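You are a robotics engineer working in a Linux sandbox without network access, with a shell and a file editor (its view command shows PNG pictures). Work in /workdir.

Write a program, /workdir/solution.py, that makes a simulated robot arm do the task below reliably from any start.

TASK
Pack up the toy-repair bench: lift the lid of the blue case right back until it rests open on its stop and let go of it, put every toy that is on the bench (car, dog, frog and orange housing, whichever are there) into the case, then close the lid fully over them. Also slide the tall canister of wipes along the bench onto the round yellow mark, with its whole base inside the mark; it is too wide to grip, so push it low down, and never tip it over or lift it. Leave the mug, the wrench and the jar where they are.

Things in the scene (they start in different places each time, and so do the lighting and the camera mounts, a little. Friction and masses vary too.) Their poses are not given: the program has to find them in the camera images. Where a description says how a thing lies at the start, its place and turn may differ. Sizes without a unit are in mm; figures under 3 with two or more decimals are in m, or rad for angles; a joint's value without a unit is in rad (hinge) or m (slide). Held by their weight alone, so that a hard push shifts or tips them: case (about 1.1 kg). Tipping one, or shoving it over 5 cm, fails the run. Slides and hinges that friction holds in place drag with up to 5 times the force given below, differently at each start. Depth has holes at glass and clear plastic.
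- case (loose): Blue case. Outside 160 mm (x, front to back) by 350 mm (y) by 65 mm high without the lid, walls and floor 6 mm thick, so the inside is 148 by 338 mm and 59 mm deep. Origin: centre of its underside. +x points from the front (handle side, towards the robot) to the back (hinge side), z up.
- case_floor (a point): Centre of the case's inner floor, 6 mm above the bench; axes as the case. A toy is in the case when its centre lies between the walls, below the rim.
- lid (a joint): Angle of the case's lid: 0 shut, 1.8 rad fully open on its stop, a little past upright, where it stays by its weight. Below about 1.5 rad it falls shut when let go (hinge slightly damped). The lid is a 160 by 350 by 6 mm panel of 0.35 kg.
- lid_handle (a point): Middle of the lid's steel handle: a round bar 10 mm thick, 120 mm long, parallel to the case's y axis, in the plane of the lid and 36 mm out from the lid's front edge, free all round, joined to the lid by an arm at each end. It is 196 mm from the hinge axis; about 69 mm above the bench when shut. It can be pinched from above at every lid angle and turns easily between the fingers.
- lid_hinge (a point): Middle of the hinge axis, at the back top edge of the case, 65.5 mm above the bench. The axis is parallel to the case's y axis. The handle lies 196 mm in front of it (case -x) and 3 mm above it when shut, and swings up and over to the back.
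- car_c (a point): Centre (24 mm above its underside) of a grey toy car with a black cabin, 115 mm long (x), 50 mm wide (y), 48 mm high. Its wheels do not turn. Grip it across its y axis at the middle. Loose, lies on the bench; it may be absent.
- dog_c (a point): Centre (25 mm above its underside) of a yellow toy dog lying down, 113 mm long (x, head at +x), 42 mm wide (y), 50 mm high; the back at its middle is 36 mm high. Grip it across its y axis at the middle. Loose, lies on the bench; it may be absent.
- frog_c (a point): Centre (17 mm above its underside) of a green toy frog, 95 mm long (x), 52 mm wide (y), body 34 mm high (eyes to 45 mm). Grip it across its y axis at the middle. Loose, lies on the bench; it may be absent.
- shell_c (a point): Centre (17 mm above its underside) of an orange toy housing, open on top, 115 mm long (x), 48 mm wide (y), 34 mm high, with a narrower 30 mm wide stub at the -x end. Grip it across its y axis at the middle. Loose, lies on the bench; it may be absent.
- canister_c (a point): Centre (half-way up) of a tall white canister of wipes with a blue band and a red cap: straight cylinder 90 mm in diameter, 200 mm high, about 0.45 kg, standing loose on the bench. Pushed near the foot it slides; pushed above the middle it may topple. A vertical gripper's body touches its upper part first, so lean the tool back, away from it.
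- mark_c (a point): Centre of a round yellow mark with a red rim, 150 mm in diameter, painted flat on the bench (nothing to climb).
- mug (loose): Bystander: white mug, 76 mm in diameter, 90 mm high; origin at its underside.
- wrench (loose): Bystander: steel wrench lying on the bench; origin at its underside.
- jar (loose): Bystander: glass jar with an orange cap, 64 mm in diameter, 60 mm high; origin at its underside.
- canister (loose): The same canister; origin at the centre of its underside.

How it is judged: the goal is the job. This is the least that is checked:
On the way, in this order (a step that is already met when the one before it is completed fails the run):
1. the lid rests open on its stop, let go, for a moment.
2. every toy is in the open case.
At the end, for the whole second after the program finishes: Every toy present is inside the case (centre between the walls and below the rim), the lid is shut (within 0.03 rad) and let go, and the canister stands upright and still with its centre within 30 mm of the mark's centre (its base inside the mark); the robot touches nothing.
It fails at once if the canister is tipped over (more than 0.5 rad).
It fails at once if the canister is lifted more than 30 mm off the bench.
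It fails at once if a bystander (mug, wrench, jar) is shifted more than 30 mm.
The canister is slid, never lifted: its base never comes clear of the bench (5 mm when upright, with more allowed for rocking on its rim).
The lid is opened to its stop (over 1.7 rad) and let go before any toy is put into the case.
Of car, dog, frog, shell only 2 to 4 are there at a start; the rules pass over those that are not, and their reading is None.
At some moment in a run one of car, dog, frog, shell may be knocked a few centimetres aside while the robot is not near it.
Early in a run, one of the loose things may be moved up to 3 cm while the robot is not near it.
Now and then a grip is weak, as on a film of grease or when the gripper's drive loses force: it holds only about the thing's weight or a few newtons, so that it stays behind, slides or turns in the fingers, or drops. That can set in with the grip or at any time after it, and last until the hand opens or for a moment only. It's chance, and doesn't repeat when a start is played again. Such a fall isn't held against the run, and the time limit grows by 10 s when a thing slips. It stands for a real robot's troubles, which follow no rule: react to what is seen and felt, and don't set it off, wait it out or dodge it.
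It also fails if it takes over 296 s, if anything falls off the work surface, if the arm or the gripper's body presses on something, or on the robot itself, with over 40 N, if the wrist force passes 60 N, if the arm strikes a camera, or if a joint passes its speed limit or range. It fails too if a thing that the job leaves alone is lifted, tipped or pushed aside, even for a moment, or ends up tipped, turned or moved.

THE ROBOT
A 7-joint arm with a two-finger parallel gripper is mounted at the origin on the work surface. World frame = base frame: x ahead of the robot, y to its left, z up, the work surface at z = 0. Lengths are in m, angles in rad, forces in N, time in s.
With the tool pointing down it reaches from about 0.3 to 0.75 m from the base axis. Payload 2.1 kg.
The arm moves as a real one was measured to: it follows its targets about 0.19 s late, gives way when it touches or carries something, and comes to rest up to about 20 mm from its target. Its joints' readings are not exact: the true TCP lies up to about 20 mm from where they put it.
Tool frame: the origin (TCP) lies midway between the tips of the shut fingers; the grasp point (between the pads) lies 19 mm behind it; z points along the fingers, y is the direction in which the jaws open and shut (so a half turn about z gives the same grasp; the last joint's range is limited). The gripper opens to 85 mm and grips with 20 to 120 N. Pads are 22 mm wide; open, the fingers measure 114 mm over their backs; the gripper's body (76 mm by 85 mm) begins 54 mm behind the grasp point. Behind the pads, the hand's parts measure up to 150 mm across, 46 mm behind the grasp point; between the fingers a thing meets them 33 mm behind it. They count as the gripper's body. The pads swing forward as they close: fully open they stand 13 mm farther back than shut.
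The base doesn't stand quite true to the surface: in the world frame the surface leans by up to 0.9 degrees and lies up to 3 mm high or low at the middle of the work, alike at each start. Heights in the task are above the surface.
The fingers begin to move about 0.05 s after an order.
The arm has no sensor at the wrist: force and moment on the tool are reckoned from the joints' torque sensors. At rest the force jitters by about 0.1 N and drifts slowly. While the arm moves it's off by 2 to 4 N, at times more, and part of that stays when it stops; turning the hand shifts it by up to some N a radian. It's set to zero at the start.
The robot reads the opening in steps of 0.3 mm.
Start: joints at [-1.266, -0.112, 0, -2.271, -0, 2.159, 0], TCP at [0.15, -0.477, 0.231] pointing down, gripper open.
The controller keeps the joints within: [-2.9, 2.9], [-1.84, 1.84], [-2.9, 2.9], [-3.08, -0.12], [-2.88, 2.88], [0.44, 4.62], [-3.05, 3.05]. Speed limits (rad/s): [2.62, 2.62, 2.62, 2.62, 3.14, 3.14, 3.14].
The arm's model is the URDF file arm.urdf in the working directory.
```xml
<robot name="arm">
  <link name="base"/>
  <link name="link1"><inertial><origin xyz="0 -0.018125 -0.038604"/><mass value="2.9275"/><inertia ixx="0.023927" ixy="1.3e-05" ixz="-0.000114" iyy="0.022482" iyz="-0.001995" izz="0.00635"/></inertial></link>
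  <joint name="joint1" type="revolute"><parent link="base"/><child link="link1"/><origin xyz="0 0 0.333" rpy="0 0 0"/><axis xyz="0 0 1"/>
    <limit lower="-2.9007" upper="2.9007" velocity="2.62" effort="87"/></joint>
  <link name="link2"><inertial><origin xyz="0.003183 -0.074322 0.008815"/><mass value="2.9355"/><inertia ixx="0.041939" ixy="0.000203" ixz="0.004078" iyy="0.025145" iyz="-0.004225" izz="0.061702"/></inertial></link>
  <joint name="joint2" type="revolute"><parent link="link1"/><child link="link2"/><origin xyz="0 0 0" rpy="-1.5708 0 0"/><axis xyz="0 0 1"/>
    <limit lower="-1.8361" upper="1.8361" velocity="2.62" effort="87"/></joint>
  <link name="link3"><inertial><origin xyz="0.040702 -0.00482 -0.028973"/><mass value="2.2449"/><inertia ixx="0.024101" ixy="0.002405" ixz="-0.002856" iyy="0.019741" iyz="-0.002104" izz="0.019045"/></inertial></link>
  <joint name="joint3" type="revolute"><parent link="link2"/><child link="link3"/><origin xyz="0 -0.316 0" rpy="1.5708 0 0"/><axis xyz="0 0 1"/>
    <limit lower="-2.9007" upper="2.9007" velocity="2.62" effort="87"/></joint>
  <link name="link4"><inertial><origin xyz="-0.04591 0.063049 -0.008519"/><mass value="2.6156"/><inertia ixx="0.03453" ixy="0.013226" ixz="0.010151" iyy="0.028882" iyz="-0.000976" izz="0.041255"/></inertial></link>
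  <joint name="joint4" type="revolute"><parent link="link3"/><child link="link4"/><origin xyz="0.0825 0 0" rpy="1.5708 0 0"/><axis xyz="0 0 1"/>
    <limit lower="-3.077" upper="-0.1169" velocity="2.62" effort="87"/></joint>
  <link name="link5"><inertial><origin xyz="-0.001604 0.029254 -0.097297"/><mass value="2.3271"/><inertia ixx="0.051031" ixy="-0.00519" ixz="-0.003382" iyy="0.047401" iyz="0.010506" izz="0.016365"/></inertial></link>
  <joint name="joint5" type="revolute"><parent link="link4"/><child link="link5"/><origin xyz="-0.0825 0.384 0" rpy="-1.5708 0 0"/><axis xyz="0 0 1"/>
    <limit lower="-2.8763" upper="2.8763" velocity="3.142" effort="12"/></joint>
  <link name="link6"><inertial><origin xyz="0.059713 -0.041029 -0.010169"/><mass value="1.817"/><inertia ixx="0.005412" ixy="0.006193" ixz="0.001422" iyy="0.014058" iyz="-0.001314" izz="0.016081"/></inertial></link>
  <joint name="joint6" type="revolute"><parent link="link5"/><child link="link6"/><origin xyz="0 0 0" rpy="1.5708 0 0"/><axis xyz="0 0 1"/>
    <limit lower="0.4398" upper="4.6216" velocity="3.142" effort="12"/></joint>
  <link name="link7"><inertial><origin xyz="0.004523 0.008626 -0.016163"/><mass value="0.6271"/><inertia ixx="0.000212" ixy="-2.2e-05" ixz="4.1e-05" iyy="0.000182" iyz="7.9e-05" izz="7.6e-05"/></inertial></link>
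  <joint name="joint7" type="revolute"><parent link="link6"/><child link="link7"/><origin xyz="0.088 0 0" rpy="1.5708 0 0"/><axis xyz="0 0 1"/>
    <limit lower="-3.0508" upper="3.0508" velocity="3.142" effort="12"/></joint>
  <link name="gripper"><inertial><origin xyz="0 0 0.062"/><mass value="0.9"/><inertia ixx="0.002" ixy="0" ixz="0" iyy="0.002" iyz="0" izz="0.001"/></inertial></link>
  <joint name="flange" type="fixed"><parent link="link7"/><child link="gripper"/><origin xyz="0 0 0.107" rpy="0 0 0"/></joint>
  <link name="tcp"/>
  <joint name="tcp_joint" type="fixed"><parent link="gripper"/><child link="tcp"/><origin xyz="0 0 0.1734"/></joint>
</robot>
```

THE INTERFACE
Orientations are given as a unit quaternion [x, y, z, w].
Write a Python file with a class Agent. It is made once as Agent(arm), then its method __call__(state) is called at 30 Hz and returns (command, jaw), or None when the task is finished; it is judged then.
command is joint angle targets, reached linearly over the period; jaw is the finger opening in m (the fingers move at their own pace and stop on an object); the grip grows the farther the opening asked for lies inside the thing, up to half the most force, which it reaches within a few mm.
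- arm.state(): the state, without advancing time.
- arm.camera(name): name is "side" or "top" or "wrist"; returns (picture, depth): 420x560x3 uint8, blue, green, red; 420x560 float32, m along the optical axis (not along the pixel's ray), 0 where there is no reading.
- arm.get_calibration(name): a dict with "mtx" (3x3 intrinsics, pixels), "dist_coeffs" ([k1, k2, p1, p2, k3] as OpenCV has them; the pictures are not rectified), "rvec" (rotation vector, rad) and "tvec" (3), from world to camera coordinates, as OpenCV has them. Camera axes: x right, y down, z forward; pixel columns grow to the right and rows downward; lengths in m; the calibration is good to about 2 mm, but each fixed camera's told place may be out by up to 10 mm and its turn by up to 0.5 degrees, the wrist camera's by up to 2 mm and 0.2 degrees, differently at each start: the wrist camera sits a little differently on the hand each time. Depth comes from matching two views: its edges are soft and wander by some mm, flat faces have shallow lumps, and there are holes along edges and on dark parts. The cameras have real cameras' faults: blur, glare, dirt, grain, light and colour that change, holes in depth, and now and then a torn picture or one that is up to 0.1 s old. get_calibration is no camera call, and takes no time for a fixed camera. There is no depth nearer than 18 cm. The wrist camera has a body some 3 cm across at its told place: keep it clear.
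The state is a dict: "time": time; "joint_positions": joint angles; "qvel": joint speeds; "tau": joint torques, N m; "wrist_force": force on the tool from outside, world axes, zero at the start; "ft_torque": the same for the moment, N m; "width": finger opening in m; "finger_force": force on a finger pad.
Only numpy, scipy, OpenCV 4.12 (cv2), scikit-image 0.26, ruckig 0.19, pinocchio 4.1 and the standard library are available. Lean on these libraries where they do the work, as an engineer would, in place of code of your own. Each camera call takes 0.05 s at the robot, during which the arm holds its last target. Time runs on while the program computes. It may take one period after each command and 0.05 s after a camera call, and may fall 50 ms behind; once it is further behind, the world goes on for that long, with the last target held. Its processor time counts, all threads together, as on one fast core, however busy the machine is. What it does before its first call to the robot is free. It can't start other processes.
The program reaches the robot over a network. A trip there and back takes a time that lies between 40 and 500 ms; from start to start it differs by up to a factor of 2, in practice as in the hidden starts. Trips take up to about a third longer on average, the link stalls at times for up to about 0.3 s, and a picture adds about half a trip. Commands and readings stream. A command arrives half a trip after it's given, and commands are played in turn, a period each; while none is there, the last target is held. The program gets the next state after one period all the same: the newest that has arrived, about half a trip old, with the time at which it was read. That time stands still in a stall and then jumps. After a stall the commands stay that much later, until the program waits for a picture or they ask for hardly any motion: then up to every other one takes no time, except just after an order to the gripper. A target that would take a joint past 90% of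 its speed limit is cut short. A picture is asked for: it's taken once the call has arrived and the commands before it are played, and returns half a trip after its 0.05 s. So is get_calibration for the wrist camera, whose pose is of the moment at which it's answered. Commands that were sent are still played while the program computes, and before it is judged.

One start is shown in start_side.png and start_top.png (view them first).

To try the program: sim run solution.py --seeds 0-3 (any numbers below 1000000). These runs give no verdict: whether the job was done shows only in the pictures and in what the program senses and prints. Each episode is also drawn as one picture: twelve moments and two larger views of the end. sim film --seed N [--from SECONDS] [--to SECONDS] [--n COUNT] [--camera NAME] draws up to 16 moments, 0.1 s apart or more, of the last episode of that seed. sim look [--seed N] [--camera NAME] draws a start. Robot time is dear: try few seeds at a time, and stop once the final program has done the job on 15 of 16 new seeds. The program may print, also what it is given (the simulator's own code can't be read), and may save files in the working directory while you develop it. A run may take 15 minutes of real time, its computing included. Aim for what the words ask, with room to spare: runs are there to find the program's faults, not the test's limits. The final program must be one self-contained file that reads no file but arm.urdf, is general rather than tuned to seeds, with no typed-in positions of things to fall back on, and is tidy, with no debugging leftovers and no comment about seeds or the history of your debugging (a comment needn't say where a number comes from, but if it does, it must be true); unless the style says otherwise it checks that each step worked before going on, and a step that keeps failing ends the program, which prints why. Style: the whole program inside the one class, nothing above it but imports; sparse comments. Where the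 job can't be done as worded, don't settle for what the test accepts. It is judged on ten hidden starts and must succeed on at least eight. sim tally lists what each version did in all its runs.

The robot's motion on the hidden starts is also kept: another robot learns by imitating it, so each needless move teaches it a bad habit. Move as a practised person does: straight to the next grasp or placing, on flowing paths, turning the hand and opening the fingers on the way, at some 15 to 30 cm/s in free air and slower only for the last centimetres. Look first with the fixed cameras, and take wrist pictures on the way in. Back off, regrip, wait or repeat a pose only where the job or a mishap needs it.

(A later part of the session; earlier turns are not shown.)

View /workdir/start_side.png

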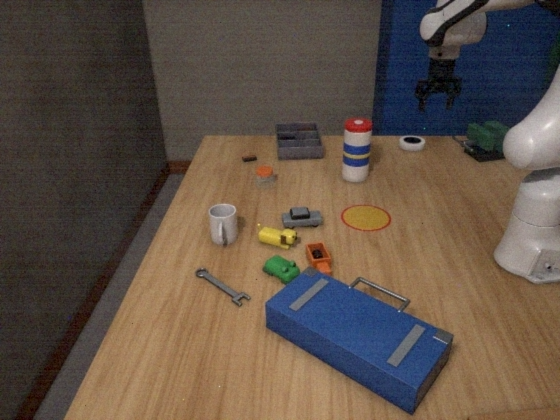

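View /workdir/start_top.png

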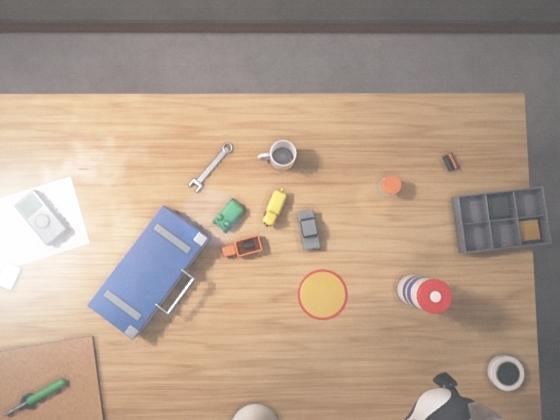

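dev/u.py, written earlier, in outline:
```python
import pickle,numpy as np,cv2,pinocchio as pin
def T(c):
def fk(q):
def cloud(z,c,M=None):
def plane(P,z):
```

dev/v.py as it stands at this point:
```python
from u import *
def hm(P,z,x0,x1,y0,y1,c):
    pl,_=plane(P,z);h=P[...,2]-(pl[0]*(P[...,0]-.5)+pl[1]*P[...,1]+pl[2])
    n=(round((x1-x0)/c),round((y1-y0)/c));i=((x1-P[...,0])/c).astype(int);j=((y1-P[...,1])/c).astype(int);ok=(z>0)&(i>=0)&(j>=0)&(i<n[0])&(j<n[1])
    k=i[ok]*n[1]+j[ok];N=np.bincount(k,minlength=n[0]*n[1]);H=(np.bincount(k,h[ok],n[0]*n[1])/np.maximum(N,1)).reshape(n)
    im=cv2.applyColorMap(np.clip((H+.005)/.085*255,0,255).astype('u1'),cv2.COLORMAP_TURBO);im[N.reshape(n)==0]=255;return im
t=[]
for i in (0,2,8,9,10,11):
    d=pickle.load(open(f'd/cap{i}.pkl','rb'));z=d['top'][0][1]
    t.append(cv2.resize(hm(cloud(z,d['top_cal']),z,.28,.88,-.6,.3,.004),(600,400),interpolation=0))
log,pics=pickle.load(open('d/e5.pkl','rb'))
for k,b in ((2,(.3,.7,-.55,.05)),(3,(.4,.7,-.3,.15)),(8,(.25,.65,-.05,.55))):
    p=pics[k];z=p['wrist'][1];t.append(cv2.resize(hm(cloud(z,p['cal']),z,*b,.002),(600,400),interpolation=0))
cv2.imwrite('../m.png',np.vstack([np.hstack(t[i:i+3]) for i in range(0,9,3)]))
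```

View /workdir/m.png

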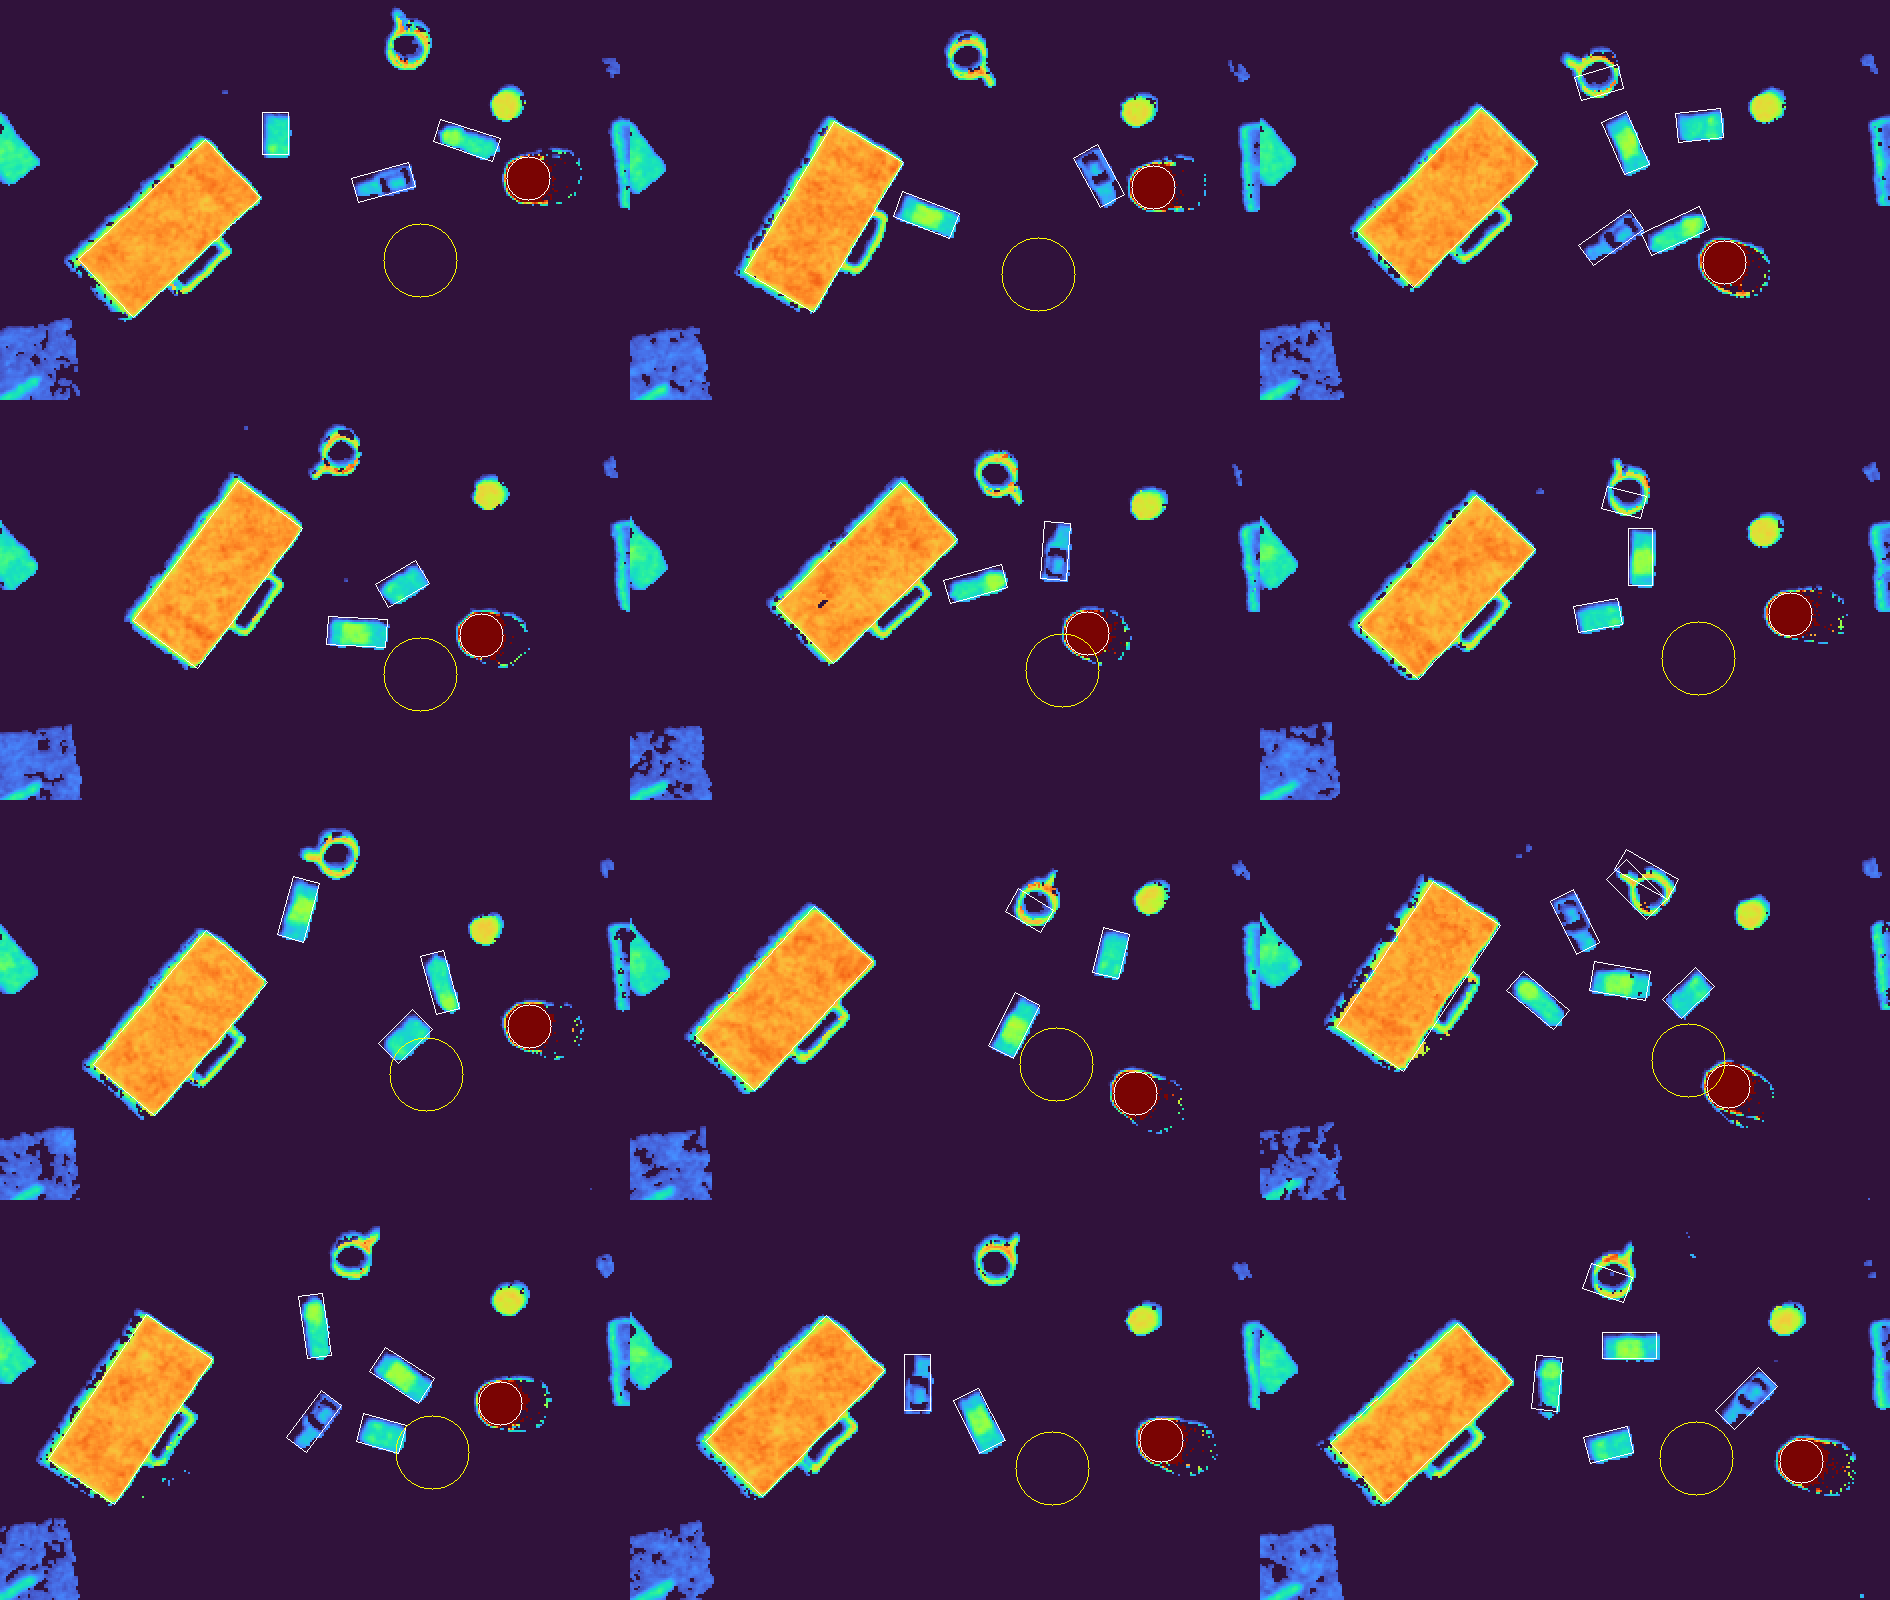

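```bash
cd /workdir/dev; cat > v.py <<'E'
from u import *
r=[]
for i in (2,4,8,11):
    d=pickle.load(open(f'd/cap{i}.pkl','rb'));row=[]
    for n in('top','side'):
        c=d[n+'_cal'];X,Y=np.meshgrid(np.arange(.6,.2,-.002),np.arange(-.03,-.43,-.002),indexing='ij')
        uv=cv2.projectPoints(np.dstack([X,Y,0*X]).reshape(-1,3),np.array(c['rvec']),np.array(c['tvec']),np.array(c['mtx']),None)[0].reshape(*X.shape,2).astype('f4')
        t=cv2.remap(d[n][0][0],uv[...,0],uv[...,1],1);f=t.astype('f4')+10
        row+=[t]+[cv2.cvtColor(np.clip(128+k*(x-np.median(x)),0,255).astype('u1'),8) for x,k in((np.log(f[...,2]/f[...,1]),400),(np.log(f[...,1]/f[...,0]),300))]
    r.append(np.hstack(row))
cv2.imwrite('../m.png',cv2.resize(np.vstack(r),None,fx=1.3,fy=1.3))
E
python3 v.py
```

View /workdir/m.png

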